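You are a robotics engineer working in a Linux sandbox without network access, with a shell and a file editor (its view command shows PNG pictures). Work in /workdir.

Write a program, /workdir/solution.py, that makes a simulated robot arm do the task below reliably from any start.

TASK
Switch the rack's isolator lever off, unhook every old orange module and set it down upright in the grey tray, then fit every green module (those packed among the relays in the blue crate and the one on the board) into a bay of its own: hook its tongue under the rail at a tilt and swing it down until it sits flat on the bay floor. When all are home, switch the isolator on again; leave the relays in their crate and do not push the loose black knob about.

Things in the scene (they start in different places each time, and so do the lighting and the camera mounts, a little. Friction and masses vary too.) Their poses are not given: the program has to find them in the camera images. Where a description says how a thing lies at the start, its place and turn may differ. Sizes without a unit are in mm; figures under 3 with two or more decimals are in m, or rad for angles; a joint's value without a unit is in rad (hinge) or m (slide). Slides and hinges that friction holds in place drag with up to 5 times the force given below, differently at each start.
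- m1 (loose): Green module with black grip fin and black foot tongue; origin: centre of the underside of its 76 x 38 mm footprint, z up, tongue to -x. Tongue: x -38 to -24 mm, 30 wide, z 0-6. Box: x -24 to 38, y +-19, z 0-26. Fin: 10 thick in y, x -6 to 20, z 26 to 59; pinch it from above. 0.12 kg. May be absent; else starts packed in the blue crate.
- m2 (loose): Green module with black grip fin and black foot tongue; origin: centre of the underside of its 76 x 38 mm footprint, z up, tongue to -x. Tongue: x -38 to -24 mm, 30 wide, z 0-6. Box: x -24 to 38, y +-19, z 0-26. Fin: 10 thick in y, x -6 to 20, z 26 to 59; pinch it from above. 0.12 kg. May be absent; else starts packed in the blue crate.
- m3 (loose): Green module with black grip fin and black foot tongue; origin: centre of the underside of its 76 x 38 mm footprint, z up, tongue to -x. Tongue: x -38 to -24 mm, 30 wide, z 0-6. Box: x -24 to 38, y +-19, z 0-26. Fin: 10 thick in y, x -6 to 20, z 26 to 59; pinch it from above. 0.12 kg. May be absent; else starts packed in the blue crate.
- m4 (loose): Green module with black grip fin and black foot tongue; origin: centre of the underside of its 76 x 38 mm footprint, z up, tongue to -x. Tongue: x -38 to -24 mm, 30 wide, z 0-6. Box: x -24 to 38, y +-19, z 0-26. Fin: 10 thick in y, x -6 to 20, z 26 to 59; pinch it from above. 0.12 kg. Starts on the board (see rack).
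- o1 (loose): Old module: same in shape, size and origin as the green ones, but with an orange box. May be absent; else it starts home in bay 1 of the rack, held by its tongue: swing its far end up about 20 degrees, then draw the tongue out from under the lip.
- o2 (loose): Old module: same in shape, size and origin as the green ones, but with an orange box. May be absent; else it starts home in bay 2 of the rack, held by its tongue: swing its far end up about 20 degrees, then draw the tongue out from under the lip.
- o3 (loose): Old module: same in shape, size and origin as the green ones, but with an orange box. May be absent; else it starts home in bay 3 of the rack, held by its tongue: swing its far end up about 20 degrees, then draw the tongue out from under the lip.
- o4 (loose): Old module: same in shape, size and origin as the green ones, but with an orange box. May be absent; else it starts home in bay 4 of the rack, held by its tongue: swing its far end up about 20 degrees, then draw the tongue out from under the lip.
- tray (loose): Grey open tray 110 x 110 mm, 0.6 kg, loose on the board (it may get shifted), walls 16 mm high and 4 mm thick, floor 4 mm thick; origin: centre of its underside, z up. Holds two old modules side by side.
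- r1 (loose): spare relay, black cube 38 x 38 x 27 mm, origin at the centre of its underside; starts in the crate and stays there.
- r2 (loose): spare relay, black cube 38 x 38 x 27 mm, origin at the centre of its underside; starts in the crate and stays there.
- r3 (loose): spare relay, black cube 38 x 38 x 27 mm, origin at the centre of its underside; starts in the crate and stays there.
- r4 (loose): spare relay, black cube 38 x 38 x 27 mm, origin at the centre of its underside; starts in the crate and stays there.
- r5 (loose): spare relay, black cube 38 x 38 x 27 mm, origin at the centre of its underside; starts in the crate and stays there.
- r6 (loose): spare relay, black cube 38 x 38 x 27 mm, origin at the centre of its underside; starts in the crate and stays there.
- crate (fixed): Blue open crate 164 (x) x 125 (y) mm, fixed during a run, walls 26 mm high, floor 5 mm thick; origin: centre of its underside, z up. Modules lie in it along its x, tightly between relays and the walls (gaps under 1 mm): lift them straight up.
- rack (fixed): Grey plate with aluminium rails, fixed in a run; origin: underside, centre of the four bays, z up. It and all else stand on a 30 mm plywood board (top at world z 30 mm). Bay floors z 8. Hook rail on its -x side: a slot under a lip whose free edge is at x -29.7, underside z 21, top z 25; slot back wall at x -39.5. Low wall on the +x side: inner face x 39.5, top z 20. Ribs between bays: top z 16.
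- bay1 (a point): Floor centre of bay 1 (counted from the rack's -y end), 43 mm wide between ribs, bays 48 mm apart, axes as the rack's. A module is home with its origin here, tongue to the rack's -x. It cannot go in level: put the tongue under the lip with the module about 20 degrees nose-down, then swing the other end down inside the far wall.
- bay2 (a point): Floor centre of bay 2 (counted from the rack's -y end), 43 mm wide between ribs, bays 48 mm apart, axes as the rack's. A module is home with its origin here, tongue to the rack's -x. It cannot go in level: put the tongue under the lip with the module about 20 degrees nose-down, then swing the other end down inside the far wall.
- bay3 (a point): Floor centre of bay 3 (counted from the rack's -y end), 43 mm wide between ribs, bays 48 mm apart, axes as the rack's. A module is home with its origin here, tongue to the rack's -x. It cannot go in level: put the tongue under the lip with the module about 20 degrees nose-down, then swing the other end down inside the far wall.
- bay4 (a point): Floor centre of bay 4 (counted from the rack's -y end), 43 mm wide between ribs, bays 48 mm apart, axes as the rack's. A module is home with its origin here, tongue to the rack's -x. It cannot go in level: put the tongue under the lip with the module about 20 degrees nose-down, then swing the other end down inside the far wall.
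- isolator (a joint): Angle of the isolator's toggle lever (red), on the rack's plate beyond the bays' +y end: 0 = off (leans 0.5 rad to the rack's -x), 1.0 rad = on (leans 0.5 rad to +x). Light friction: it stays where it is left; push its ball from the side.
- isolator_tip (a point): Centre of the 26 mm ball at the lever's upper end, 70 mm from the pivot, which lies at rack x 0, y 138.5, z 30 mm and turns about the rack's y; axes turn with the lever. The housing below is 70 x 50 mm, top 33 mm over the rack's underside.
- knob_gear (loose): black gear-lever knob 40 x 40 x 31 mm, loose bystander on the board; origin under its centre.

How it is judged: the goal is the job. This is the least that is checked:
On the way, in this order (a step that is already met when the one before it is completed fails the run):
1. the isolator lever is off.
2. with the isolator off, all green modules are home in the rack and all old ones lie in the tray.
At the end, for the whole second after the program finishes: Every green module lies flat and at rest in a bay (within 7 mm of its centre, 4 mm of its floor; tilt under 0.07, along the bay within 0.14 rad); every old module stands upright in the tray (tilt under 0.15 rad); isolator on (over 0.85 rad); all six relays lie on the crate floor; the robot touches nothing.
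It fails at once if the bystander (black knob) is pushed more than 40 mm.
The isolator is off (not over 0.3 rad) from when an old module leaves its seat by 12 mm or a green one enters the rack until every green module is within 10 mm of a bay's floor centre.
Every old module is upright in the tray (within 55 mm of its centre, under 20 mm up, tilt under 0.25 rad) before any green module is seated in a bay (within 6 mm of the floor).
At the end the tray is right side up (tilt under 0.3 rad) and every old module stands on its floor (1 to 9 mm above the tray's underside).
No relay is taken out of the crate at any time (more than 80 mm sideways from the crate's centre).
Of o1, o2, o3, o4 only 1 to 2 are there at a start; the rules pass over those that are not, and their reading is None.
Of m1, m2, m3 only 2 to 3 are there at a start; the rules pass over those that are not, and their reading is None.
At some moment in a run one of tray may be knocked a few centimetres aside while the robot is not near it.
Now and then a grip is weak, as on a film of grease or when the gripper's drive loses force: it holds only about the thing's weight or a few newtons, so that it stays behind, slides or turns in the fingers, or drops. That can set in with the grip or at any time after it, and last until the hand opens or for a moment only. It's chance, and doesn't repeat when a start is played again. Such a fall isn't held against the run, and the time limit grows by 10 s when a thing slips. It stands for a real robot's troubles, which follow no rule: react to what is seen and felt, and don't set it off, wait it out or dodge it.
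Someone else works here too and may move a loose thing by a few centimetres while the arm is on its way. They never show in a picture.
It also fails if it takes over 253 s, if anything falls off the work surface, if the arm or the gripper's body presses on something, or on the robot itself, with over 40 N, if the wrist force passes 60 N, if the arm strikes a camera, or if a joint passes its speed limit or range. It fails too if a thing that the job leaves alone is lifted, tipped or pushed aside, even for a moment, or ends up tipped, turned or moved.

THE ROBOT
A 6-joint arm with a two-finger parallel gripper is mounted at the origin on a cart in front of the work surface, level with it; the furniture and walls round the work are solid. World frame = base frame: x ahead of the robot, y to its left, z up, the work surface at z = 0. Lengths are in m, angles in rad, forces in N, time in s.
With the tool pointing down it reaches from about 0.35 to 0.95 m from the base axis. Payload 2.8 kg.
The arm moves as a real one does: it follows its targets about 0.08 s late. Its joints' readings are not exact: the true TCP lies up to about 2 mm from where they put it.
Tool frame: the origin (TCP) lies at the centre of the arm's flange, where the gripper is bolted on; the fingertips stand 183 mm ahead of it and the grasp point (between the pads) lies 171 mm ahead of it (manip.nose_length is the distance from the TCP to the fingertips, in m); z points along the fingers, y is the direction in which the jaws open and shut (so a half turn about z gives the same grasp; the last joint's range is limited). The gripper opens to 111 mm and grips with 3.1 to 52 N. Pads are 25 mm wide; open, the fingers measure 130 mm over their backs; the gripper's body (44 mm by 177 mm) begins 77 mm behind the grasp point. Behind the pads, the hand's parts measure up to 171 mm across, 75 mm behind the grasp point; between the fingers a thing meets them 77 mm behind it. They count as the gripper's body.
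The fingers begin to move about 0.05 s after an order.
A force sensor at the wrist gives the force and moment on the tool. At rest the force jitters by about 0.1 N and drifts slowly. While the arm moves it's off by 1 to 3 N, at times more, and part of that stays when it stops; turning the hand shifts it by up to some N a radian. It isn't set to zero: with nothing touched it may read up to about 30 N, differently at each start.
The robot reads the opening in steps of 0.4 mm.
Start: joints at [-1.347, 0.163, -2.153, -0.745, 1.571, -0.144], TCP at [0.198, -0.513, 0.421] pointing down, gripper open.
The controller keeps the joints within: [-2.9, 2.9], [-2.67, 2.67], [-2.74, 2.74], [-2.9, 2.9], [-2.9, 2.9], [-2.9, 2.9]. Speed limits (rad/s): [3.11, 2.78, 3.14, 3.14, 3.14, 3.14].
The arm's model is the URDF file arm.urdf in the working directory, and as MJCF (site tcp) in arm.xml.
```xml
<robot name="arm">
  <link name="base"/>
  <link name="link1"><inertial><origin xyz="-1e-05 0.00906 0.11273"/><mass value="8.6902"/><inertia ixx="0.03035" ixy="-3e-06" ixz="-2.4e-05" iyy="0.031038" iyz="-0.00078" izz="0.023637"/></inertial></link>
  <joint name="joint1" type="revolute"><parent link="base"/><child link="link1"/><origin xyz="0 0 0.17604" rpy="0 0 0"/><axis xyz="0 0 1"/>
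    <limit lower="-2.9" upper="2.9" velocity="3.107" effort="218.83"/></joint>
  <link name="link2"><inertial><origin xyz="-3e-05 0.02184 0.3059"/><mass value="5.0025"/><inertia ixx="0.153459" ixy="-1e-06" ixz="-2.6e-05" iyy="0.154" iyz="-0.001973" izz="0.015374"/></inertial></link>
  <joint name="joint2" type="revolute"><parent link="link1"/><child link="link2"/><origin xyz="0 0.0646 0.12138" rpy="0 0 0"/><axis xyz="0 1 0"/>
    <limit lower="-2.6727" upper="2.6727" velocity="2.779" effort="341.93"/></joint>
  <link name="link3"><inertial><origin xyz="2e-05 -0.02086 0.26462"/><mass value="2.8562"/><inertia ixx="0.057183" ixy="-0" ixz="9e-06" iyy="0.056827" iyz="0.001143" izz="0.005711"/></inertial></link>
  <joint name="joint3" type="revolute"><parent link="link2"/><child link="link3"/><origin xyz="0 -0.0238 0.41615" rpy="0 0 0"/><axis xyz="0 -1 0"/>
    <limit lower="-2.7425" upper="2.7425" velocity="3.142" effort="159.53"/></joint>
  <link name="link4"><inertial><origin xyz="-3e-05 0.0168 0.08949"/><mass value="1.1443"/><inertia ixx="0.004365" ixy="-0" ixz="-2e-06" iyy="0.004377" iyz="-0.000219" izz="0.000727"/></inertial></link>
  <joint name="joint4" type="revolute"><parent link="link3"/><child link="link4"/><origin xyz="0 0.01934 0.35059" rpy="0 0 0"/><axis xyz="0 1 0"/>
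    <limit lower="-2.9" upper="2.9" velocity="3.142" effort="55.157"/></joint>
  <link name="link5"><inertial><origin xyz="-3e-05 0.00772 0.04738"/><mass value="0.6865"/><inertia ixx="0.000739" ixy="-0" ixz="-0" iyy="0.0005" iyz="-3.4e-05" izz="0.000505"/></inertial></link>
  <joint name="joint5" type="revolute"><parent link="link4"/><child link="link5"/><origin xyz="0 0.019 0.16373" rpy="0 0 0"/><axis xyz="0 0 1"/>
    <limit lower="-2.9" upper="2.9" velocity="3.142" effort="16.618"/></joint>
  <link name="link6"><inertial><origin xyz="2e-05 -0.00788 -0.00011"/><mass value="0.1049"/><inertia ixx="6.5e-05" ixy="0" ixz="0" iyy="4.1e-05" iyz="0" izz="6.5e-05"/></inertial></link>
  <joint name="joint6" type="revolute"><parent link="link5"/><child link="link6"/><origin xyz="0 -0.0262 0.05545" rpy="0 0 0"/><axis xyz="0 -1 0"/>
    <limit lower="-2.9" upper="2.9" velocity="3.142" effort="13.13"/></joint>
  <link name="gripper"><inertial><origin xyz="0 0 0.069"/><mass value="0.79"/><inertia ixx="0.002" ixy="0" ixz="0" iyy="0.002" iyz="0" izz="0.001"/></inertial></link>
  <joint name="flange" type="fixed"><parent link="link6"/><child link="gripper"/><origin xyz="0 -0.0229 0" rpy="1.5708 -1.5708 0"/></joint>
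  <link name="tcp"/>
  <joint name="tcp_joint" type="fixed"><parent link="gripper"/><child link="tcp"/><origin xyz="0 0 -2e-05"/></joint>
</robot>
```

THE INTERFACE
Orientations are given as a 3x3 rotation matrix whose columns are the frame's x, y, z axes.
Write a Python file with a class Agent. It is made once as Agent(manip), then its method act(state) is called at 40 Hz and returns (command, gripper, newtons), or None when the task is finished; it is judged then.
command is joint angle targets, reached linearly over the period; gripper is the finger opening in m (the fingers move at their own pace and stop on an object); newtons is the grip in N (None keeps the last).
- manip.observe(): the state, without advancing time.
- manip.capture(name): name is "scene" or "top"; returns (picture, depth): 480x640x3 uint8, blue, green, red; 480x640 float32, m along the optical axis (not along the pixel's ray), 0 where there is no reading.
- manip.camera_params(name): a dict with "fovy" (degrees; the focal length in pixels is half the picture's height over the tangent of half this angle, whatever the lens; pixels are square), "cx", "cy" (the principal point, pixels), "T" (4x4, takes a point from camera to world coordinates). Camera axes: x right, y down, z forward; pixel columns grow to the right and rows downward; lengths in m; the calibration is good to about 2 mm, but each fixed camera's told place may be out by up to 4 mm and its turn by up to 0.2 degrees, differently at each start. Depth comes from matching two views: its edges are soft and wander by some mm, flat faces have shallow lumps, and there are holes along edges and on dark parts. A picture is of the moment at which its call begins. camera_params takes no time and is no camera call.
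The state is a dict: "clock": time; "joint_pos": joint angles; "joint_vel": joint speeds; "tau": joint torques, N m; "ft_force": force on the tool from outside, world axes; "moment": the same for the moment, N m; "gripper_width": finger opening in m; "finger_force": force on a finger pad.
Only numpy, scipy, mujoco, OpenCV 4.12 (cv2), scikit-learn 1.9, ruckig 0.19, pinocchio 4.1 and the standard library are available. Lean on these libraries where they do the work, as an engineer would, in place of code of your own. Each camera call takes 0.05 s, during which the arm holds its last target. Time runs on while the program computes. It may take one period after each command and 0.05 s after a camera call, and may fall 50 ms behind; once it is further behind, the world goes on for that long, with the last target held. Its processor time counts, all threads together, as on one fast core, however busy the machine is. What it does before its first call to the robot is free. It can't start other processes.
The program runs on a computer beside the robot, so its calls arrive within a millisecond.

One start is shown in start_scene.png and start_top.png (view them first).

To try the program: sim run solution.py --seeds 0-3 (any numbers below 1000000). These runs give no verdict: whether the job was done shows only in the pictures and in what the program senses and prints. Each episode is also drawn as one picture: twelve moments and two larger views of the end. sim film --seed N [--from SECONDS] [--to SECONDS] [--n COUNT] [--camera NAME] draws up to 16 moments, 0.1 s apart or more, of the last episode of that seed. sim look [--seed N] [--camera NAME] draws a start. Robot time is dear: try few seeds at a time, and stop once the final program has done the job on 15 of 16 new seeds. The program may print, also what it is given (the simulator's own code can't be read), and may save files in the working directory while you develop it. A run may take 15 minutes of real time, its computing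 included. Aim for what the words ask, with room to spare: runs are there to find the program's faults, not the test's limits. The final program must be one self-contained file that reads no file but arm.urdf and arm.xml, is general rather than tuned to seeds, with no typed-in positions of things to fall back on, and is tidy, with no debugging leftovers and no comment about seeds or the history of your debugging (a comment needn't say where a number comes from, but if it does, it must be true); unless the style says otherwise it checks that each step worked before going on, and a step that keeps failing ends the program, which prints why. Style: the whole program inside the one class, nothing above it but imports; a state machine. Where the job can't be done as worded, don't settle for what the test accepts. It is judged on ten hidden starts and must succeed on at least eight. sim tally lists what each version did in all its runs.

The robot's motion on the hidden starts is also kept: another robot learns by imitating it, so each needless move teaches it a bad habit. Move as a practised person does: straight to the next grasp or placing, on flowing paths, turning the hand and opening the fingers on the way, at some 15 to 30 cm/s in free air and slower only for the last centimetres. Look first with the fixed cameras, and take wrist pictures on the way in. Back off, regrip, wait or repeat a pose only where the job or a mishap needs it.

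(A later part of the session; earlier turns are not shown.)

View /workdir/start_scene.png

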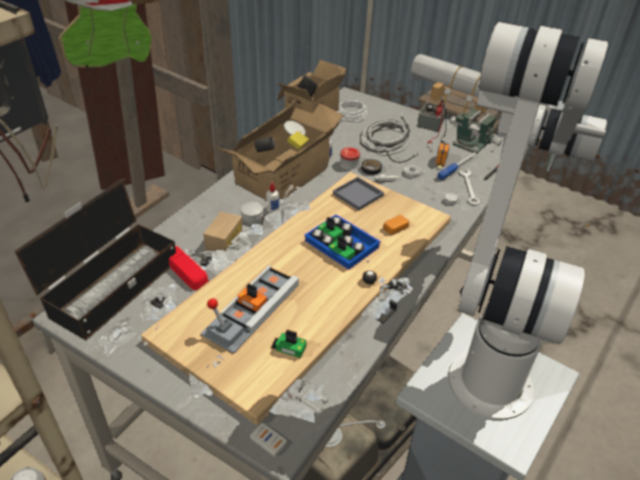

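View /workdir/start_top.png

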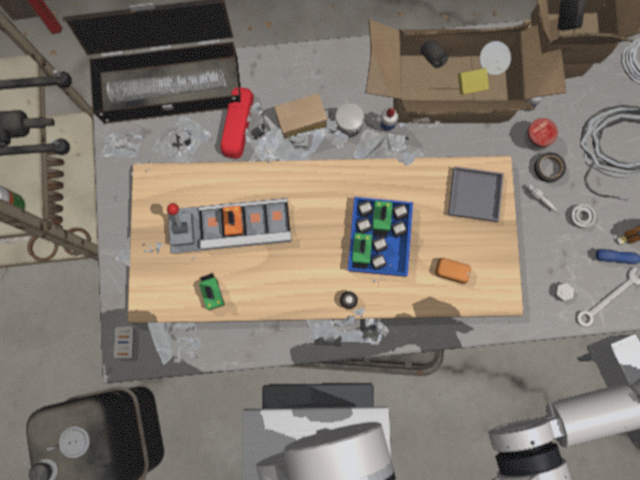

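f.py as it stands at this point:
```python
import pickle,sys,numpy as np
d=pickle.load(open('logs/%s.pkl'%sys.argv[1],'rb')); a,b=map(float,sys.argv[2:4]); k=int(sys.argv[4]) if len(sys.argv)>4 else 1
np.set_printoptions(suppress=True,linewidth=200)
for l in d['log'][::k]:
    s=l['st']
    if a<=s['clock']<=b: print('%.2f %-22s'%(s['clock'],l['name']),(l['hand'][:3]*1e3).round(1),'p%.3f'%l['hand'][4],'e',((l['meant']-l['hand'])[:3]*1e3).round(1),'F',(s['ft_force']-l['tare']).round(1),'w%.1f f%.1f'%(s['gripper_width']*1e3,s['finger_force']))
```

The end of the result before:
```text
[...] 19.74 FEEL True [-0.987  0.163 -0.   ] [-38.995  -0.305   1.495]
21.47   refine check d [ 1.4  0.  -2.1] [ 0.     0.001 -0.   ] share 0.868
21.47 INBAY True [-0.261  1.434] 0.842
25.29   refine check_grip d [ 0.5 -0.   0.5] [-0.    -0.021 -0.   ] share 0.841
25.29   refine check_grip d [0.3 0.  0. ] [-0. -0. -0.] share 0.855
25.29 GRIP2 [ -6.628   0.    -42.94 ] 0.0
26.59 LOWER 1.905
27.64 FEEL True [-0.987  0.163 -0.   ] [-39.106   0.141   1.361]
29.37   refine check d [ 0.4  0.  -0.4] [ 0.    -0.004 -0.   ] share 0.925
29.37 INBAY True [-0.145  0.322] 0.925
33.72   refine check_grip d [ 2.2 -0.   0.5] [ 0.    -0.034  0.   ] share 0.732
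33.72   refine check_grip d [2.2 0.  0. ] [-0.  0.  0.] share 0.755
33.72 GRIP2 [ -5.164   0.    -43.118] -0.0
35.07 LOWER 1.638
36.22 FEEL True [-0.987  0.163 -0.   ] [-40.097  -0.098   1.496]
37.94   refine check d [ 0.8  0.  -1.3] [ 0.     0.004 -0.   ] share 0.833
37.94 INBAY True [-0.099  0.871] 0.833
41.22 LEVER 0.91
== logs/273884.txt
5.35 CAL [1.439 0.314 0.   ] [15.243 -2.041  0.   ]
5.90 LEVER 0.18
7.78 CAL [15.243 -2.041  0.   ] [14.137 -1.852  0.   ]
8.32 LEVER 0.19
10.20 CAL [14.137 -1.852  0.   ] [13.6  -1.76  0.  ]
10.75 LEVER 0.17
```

```bash
cd /workdir; python f.py 273884 4.4 5.7 1; echo; python f.py 256623 4.3 5.4 2; echo;  python f.py 256623 39.6 41 2; echo; python f.py 247675 4.8 6 2;  sim film --seed 4 --from 4 --to 8 --n 8
```

```text
4.40 switch                 [675.8 321.  135.9] p-0.001 e [-0.3  0.3 -0.3] F [ 0.6 -0.3 -0.2] w0.4 f0.0
4.42 switch                 [675.7 321.  133.5] p-0.001 e [-0.2  0.3 -0.3] F [ 1.4 -0.5 -0.2] w0.4 f0.0
4.45 switch                 [675.6 321.1 131.5] p-0.001 e [-0.2  0.3 -0.4] F [ 0.8 -0.8 -0.6] w0.4 f0.0
4.47 switch                 [675.3 321.3 129.8] p-0.001 e [-0.1  0.1 -0.4] F [ 0.8 -0.  -0.7] w0.4 f0.0
4.50 switch                 [675.  321.4 128.4] p-0.001 e [-0.  -0.  -0.3] F [ 1.4  0.  -0.8] w0.4 f0.0
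4.53 switch                 [674.4 321.6 127.7] p-0.001 e [ 0.1 -0.1 -0.5] F [ 1.3 -0.  -1.5] w0.4 f0.0
4.55 switch                 [673.9 321.8 127.4] p-0.002 e [ 0.  -0.2 -0.9] F [1.5 0.5 0.3] w0.4 f0.0
4.58 switch                 [673.2 322.1 127.2] p-0.002 e [-0.  -0.4 -1. ] F [ 1.2  0.5 -0.4] w0.4 f0.0
4.60 switch                 [672.3 322.3 126.9] p-0.002 e [-0.1 -0.5 -1.1] F [ 1.2  0.1 -0.1] w0.4 f0.0
4.62 switch                 [671.  322.6 126.6] p-0.002 e [-0.  -0.5 -0.9] F [ 1.5 -0.2 -0.2] w0.4 f0.0
4.65 switch                 [669.5 322.8 126.2] p-0.001 e [ 0.1 -0.5 -0.6] F [ 2.1 -0.2 -0.1] w0.4 f0.0
4.67 switch                 [667.7 323.1 125.8] p-0.001 e [ 0.2 -0.5 -0.3] F [ 1.9  0.2 -0.2] w0.4 f0.0
4.70 switch                 [665.8 323.4 125.5] p-0.000 e [ 0.3 -0.4 -0. ] F [ 1.4 -0.4 -0.1] w0.4 f0.0
4.72 switch                 [663.8 323.7 125.3] p-0.000 e [ 0.3 -0.4  0.2] F [ 1.7 -0.4 -0.3] w0.4 f0.0
4.75 switch                 [661.6 324.  125.2] p-0.000 e [ 0.4 -0.4  0.3] F [ 1.8 -0.8  0.5] w0.4 f0.0
4.78 switch                 [659.4 324.4 125.2] p-0.000 e [ 0.3 -0.3  0.2] F [ 1.6 -0.6  0.3] w0.4 f0.0
4.80 switch                 [657.3 324.7 125.5] p-0.001 e [ 0.1 -0.3 -0. ] F [ 9.4 -1.5  5.9] w0.4 f4.4
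4.83 switch                 [655.8 325.2 126.4] p-0.004 e [-0.8 -0.3 -1. ] F [ 9.3 -4.2  7.9] w0.4 f4.3
4.85 switch                 [654.2 325.4 127.3] p-0.006 e [-1.6 -0.2 -1.9] F [10.1 -4.7  9.2] w0.4 f4.6
4.88 switch                 [652.5 325.8 128.1] p-0.008 e [-2.3 -0.2 -2.7] F [10.6 -3.8 10.4] w0.4 f4.9
4.90 switch                 [650.5 326.2 128.7] p-0.009 e [-2.8 -0.1 -3.3] F [10.6 -3.4  9.6] w0.4 f4.7
4.92 switch                 [648.4 326.5 129.1] p-0.010 e [-3.1 -0.  -3.7] F [ 9.2 -2.1  9.4] w0.4 f4.3
4.95 switch                 [646.1 326.9 129.4] p-0.010 e [-3.2  0.  -3.9] F [ 8.  -1.7  8.3] w0.4 f4.0
4.97 switch                 [643.5 327.3 129.4] p-0.010 e [-3.2  0.  -4. ] F [ 7.7 -1.8  7.4] w0.4 f3.7
5.00 switch                 [640.9 327.7 129.3] p-0.009 e [-3.   0.  -3.9] F [ 7.6 -1.1  7. ] w0.4 f3.4
5.03 switch                 [638.2 328.1 129.1] p-0.009 e [-2.8  0.  -3.7] F [ 6.9 -1.1  6.3] w0.4 f3.2
5.05 switch                 [635.5 328.6 128.9] p-0.008 e [-2.5 -0.  -3.4] F [ 6.9 -0.7  5.3] w0.4 f3.0
5.08 switch                 [632.8 329.1 128.6] p-0.007 e [-2.3 -0.1 -3.2] F [ 5.9 -0.2  5.4] w0.4 f2.8
5.10 switch                 [630.1 329.5 128.4] p-0.007 e [-2.  -0.1 -2.9] F [ 6.3 -0.5  4.7] w0.4 f2.7
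5.12 switch                 [627.5 330.  128.1] p-0.007 e [-1.9 -0.1 -2.7] F [ 5.8 -0.9  4.2] w0.4 f2.5
5.15 switch                 [624.9 330.4 127.9] p-0.006 e [-1.7 -0.2 -2.5] F [5.4 0.  4.7] w0.4 f2.4
5.17 switch                 [622.5 330.8 127.8] p-0.006 e [-1.6 -0.2 -2.3] F [ 5.2 -0.8  4.8] w0.4 f2.3
5.20 switch                 [620.2 331.2 127.6] p-0.006 e [-1.5 -0.2 -2.2] F [ 5.1 -1.2  3.9] w0.4 f2.2
5.22 switch                 [617.9 331.6 127.4] p-0.005 e [-1.3 -0.2 -2. ] F [ 5.6 -0.9  3.6] w0.4 f2.1
5.25 switch                 [615.7 332.  127.2] p-0.004 e [-1.2 -0.2 -1.8] F [ 5.2 -1.3  3.7] w0.4 f2.1
5.28 switch                 [613.8 332.3 127. ] p-0.004 e [-1.  -0.3 -1.6] F [ 4.5 -1.2  4.3] w0.4 f2.0
5.30 switch                 [612.1 332.6 126.9] p-0.004 e [-0.9 -0.3 -1.5] F [ 4.5 -0.2  3.4] w0.4 f2.0
5.33 switch/feel/feel       [610.7 332.8 126.8] p-0.003 e [-0.8 -0.3 -1.4] F [ 4.5 -0.3  2.2] w0.4 f2.0
5.35 switch                 [595.6 335.3 126.7] p-0.003 e [-0.7 -0.3 -1.3] F [ 4.2 -0.3  0.6] w0.4 f2.0
5.38 switch                 [594.6 335.5 126.6] p-0.003 e [-0.5 -0.3 -1.1] F [2.3 1.3 1. ] w0.4 f1.9
5.40 switch                 [594.8 335.2 126.5] p-0.003 e [-0.4 -0.1 -1. ] F [1.6 1.1 1. ] w0.4 f0.2
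5.42 switch                 [594.8 335.  126.3] p-0.002 e [ 0.   0.  -0.9] F [ 1.  -1.1 -1. ] w0.4 f0.2
5.45 switch                 [594.8 335.1 126.4] p-0.002 e [ 0.4 -0.1 -0.9] F [0.6 0.3 0.2] w0.4 f0.2
5.47 switch                 [594.9 335.1 126.3] p-0.001 e [ 0.5 -0.1 -0.9] F [ 1.2 -0.2 -0.1] w0.4 f0.1
5.50 switch                 [595.3 335.1 126.2] p-0.001 e [ 0.4 -0.2 -0.8] F [ 0.9 -0.2  0.3] w0.4 f0.0
5.53 switch                 [595.8 335.  126. ] p-0.000 e [ 0.3 -0.2 -0.5] F [ 0.7  0.1 -0.3] w0.4 f0.0
5.55 switch                 [596.4 334.9 125.7] p0.000 e [ 0.1 -0.1 -0.3] F [ 0.9 -0.2 -0.1] w0.4 f0.0
5.58 switch                 [597.  334.7 125.4] p0.001 e [ 0.  -0.   0.1] F [ 1.1  0.2 -0.2] w0.4 f0.0
5.60 switch                 [597.6 334.6 125.1] p0.001 e [-0.   0.   0.3] F [ 1.   0.4 -0.2] w0.4 f0.0
5.62 switch                 [598.2 334.4 124.9] p0.001 e [-0.   0.1  0.5] F [ 0.8  0.1 -0.3] w0.4 f0.0
5.65 switch                 [598.9 334.2 124.9] p0.001 e [0.  0.2 0.6] F [ 1.   0.1 -0.5] w0.4 f0.0
5.67 switch                 [599.7 334.  125. ] p0.001 e [0.  0.3 0.6] F [ 1.1 -0.3 -0.1] w0.4 f0.0
5.70 switch                 [600.4 333.8 125.5] p0.001 e [-0.1  0.3  0.4] F [ 1.3 -0.4  0.7] w0.4 f0.0

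4.34 switch                 [653.8 156.5 126.5] p-0.004 e [-0.8 -0.3 -1.1] F [ 7.8 -2.7  7.6] w0.4 f3.9
4.39 switch                 [650.3 157.2 128.1] p-0.008 e [-2.2 -0.2 -2.7] F [ 6.5 -2.8  8. ] w0.4 f3.7
4.44 switch                 [645.8 157.9 128.7] p-0.009 e [-2.6 -0.1 -3.3] F [ 6.2 -0.9  6.5] w0.4 f3.1
4.49 switch                 [640.6 158.7 128.5] p-0.008 e [-2.3 -0.1 -3.1] F [4.2 0.1 5.9] w0.4 f2.6
4.54 switch                 [635.2 159.5 128.1] p-0.007 e [-1.8 -0.1 -2.7] F [ 3.6 -1.   4.8] w0.4 f2.2
4.59 switch                 [629.8 160.4 127.6] p-0.006 e [-1.4 -0.2 -2.2] F [ 3.7 -0.6  2.9] w0.4 f1.6
4.64 switch                 [624.6 161.3 127.2] p-0.005 e [-1.1 -0.3 -1.8] F [ 3.6 -0.6  4.3] w0.4 f1.7
4.69 switch                 [619.8 162.1 126.9] p-0.004 e [-0.8 -0.3 -1.5] F [ 3.1 -0.5  4.3] w0.4 f1.6
4.74 switch                 [615.5 162.8 126.5] p-0.003 e [-0.6 -0.3 -1.1] F [ 3.2 -0.3  1.1] w0.4 f1.3
4.79 switch                 [611.9 163.3 126.3] p-0.002 e [-0.4 -0.3 -0.8] F [ 3.5  0.4 -0.1] w0.4 f1.6
4.84 switch/feel/feel       [609.3 163.7 126.1] p-0.002 e [-0.3 -0.3 -0.7] F [ 3.   0.7 -0.8] w0.4 f1.5
4.89 switch/feel/feel       [607.5 164.  126. ] p-0.002 e [-0.1 -0.3 -0.6] F [ 3.4 -0.4 -2.6] w0.4 f1.6
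4.94 switch/feel/feel       [606.3 164.2 125.9] p-0.001 e [ 0.  -0.3 -0.5] F [ 3.6  0.1 -3.8] w0.4 f1.7
4.99 switch/feel/feel       [605.4 164.3 125.9] p-0.001 e [ 0.1 -0.3 -0.5] F [ 3.3 -0.4 -4.2] w0.4 f1.8
5.04 switch/feel/feel       [604.6 164.4 125.9] p-0.001 e [ 0.  -0.3 -0.5] F [ 3.2 -0.3 -4. ] w0.4 f1.8
5.09 switch                 [595.9 165.8 125.9] p-0.001 e [-0.  -0.2 -0.5] F [ 4.  -0.3 -4.2] w0.4 f1.8
5.14 switch                 [595.6 165.8 125.7] p-0.001 e [-0.  -0.2 -0.3] F [ 2.   0.1 -0.1] w0.4 f0.9
5.19 switch                 [595.6 165.8 125.5] p-0.001 e [ 0.2 -0.3 -0.1] F [1.2 0.2 1.1] w0.4 f0.5
5.24 switch                 [596.  165.9 125.4] p-0.000 e [ 0.2 -0.4  0. ] F [-0.2  0.2 -0.1] w0.4 f0.0
5.29 switch                 [596.6 165.8 125.1] p0.001 e [ 0.2 -0.4  0.3] F [-0.3  0.5 -0.3] w0.4 f0.0
5.34 switch                 [597.7 165.4 125. ] p0.001 e [ 0.2 -0.2  0.4] F [-0.3  0.3 -0. ] w0.4 f0.0
5.39 switch                 [599.2 165.  125.1] p0.001 e [0.  0.  0.4] F [-0.5  0.8 -0.4] w0.4 f0.0

39.64 switch                 [532.9 175.7 125.9] p0.002 e [0.5 0.2 0.6] F [-0.2 -0.3 -1. ] w0.4 f0.0
39.69 switch                 [534.4 175.7 124.6] p0.002 e [ 0.6 -0.1  1.2] F [-0.4  0.4 -0.7] w0.4 f0.0
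39.74 switch                 [537.5 175.3 124.4] p0.002 e [ 0.3 -0.1  1.2] F [-0.6  0.4 -0.4] w0.4 f0.0
39.79 switch                 [541.  174.6 124.3] p0.002 e [0.2 0.1 1.2] F [-0.3  0.6  0.1] w0.4 f0.0
39.84 switch                 [545.3 173.7 124.6] p0.002 e [0.1 0.2 0.9] F [-0.6  0.1 -0.7] w0.4 f0.0
39.89 switch                 [549.9 173.  125. ] p0.001 e [-0.   0.2  0.4] F [-7.7  1.2  7.6] w0.4 f3.9
39.94 switch                 [554.8 172.3 125.4] p0.000 e [-0.1  0.1  0. ] F [-6.9  1.2  6.5] w0.4 f3.1
39.99 switch                 [559.7 171.6 125.6] p-0.000 e [-0.1 -0.  -0.2] F [-5.8  1.1  5.1] w0.4 f2.6
40.04 switch                 [564.5 170.9 125.6] p-0.000 e [-0.1 -0.1 -0.2] F [-5.9  0.3  4.6] w0.4 f2.3
40.09 switch                 [569.4 170.1 125.5] p-0.000 e [-0.  -0.1 -0.1] F [-4.7  0.7  4. ] w0.4 f2.0
40.14 switch                 [574.3 169.1 125.3] p0.001 e [-0.   0.   0.1] F [-3.3 -0.   3.2] w0.4 f1.8
40.19 switch                 [579.3 168.2 125.1] p0.001 e [-0.   0.1  0.3] F [-3.5  0.7  3. ] w0.4 f1.7
40.24 switch                 [584.1 167.4 125. ] p0.001 e [-0.   0.2  0.4] F [-2.9  1.3  2.8] w0.4 f1.6
40.29 switch                 [588.6 166.6 125. ] p0.001 e [0.  0.2 0.5] F [-2.8  1.8  0.6] w0.4 f1.5
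40.34 switch                 [592.4 165.9 124.7] p0.002 e [0.3 0.2 0.7] F [-2.9  1.8 -1.6] w0.4 f1.6
40.39 switch                 [595.4 165.4 124.4] p0.003 e [0.7 0.2 1. ] F [-2.4  2.4 -3.5] w0.4 f1.8
40.44 switch                 [597.6 165.  124.1] p0.004 e [1.  0.2 1.4] F [-3.6  3.1 -3.8] w0.4 f1.9
40.49 switch                 [598.3 165.  124. ] p0.004 e [0.7 0.1 1.4] F [-1.9 -0.6 -1.8] w0.4 f0.3
40.54 switch                 [598.4 165.1 124.2] p0.003 e [-0.3  0.1  1.2] F [-1.7  0.7 -2. ] w0.4 f0.9
40.59 switch                 [598.  165.  124.6] p0.001 e [-0.5  0.3  0.9] F [ 0.2  0.1 -1. ] w0.4 f0.0
40.64 switch                 [596.9 165.2 125.2] p-0.001 e [-0.1  0.2  0.2] F [-0.2  0.5 -0.6] w0.4 f0.0
40.69 switch                 [595.7 165.5 125.8] p-0.001 e [-0.   0.1 -0.4] F [-0.1  0.6 -0.5] w0.4 f0.0
40.74 switch                 [594.3 165.9 126.2] p-0.002 e [-0.  -0.1 -0.7] F [ 0.   0.1 -0.1] w0.4 f0.0
40.79 switch                 [592.8 166.3 126.6] p-0.001 e [ 0.1 -0.2 -0.7] F [-0.1  0.6 -0.9] w0.4 f0.0
40.84 switch                 [591.7 166.6 128.2] p-0.003 e [-0.2 -0.3 -1. ] F [ 0.2 -0.1 -0.7] w0.4 f0.0
40.89 switch                 [591.  166.7 131. ] p-0.002 e [-0.3 -0.3 -1.2] F [ 0.8  0.6 -0.5] w0.4 f0.0
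40.94 switch                 [590.  166.6 134.8] p-0.000 e [ 0.2 -0.1 -0.6] F [-0.2  0.1 -1.6] w0.4 f0.0
40.99 switch                 [589.4 166.5 139.9] p0.001 e [ 0.5  0.  -0. ] F [ 0.1  0.5 -0.1] w0.4 f0.0

4.83 switch                 [630.9 245.4 127.9] p-0.006 e [-1.6 -0.3 -2.4] F [ 2.9 -0.9  3. ] w0.4 f2.0
4.88 switch                 [625.5 245.8 127.3] p-0.005 e [-1.1 -0.3 -1.9] F [ 1.8 -0.7  3.2] w0.4 f1.8
4.92 switch                 [620.3 246.3 126.9] p-0.004 e [-0.7 -0.4 -1.5] F [ 2.4 -0.6  2.1] w0.4 f1.6
4.97 switch                 [615.5 246.7 126.6] p-0.003 e [-0.6 -0.4 -1.2] F [ 1.5 -0.6  2. ] w0.4 f1.4
5.03 switch                 [611.3 247.  126.5] p-0.003 e [-0.5 -0.4 -1.1] F [ 2.  -0.1  2.3] w0.4 f1.3
5.08 switch                 [607.9 247.3 126.5] p-0.003 e [-0.5 -0.3 -1. ] F [1.8 0.3 1.9] w0.4 f1.2
5.12 switch/feel/feel       [605.3 247.6 126.4] p-0.003 e [-0.4 -0.4 -0.9] F [ 2.6 -0.4  1.1] w0.4 f1.2
5.17 switch/feel/feel       [603.4 247.7 126.3] p-0.002 e [-0.3 -0.4 -0.8] F [ 2.5 -0.8  0.2] w0.4 f1.2
5.22 switch/feel/feel       [602.2 247.8 126.2] p-0.002 e [-0.1 -0.4 -0.8] F [ 2.4 -0.7 -1.2] w0.4 f1.3
5.28 switch/feel/feel       [601.3 247.9 126.1] p-0.002 e [-0.  -0.4 -0.7] F [ 2.8 -0.8 -2. ] w0.4 f1.4
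5.33 switch/feel/feel       [600.4 247.9 126.1] p-0.002 e [ 0.  -0.4 -0.7] F [ 3.4 -0.5 -2.6] w0.4 f1.4
5.38 switch/feel/feel       [599.5 248.  126. ] p-0.001 e [-0.  -0.3 -0.6] F [ 2.8 -0.2 -2.7] w0.4 f1.4
5.42 switch/feel/feel       [598.7 248.  125.9] p-0.001 e [-0.  -0.3 -0.5] F [ 2.9 -0.3 -3.1] w0.4 f1.5
5.47 switch/feel/feel       [597.7 248.1 125.8] p-0.001 e [ 0.  -0.3 -0.4] F [ 3.4 -0.6 -3.7] w0.4 f1.6
5.53 switch/feel/feel       [596.8 248.1 125.8] p-0.001 e [ 0.1 -0.3 -0.3] F [ 3.4 -0.8 -3.5] w0.4 f1.6
5.58 switch/feel/feel       [595.9 248.2 125.7] p-0.001 e [ 0.1 -0.2 -0.3] F [ 3.8 -1.  -3.7] w0.4 f1.7
5.62 switch/feel/feel       [595.  248.3 125.8] p-0.001 e [ 0.1 -0.2 -0.3] F [ 3.4 -1.2 -3.9] w0.4 f1.7
5.67 switch/feel/feel       [594.1 248.3 125.8] p-0.001 e [ 0.1 -0.2 -0.3] F [ 3.4 -1.5 -4.1] w0.4 f1.8
5.72 switch                 [591.6 248.5 125.8] p-0.001 e [ 0.  -0.2 -0.4] F [ 4.  -0.6 -3.6] w0.4 f1.8
5.78 switch                 [591.2 248.5 125.7] p-0.001 e [ 0.  -0.1 -0.3] F [ 2.1 -0.6 -0.1] w0.4 f0.8
5.83 switch                 [591.2 248.5 125.4] p-0.001 e [ 0.3 -0.1 -0. ] F [ 0.6 -1.1  1. ] w0.4 f0.6
5.88 switch                 [591.6 248.6 125.4] p-0.000 e [ 0.2 -0.3  0. ] F [-0.6 -1.   0.3] w0.4 f0.0
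5.92 switch                 [592.3 248.6 125.2] p0.001 e [ 0.3 -0.3  0.3] F [-0.5 -0.8 -0.1] w0.4 f0.0
5.97 switch                 [593.5 248.4 125.1] p0.001 e [ 0.2 -0.2  0.4] F [-0.1 -0.6  0.1] w0.4 f0.0
picture: /workdir/pics/part_0_4.png
```

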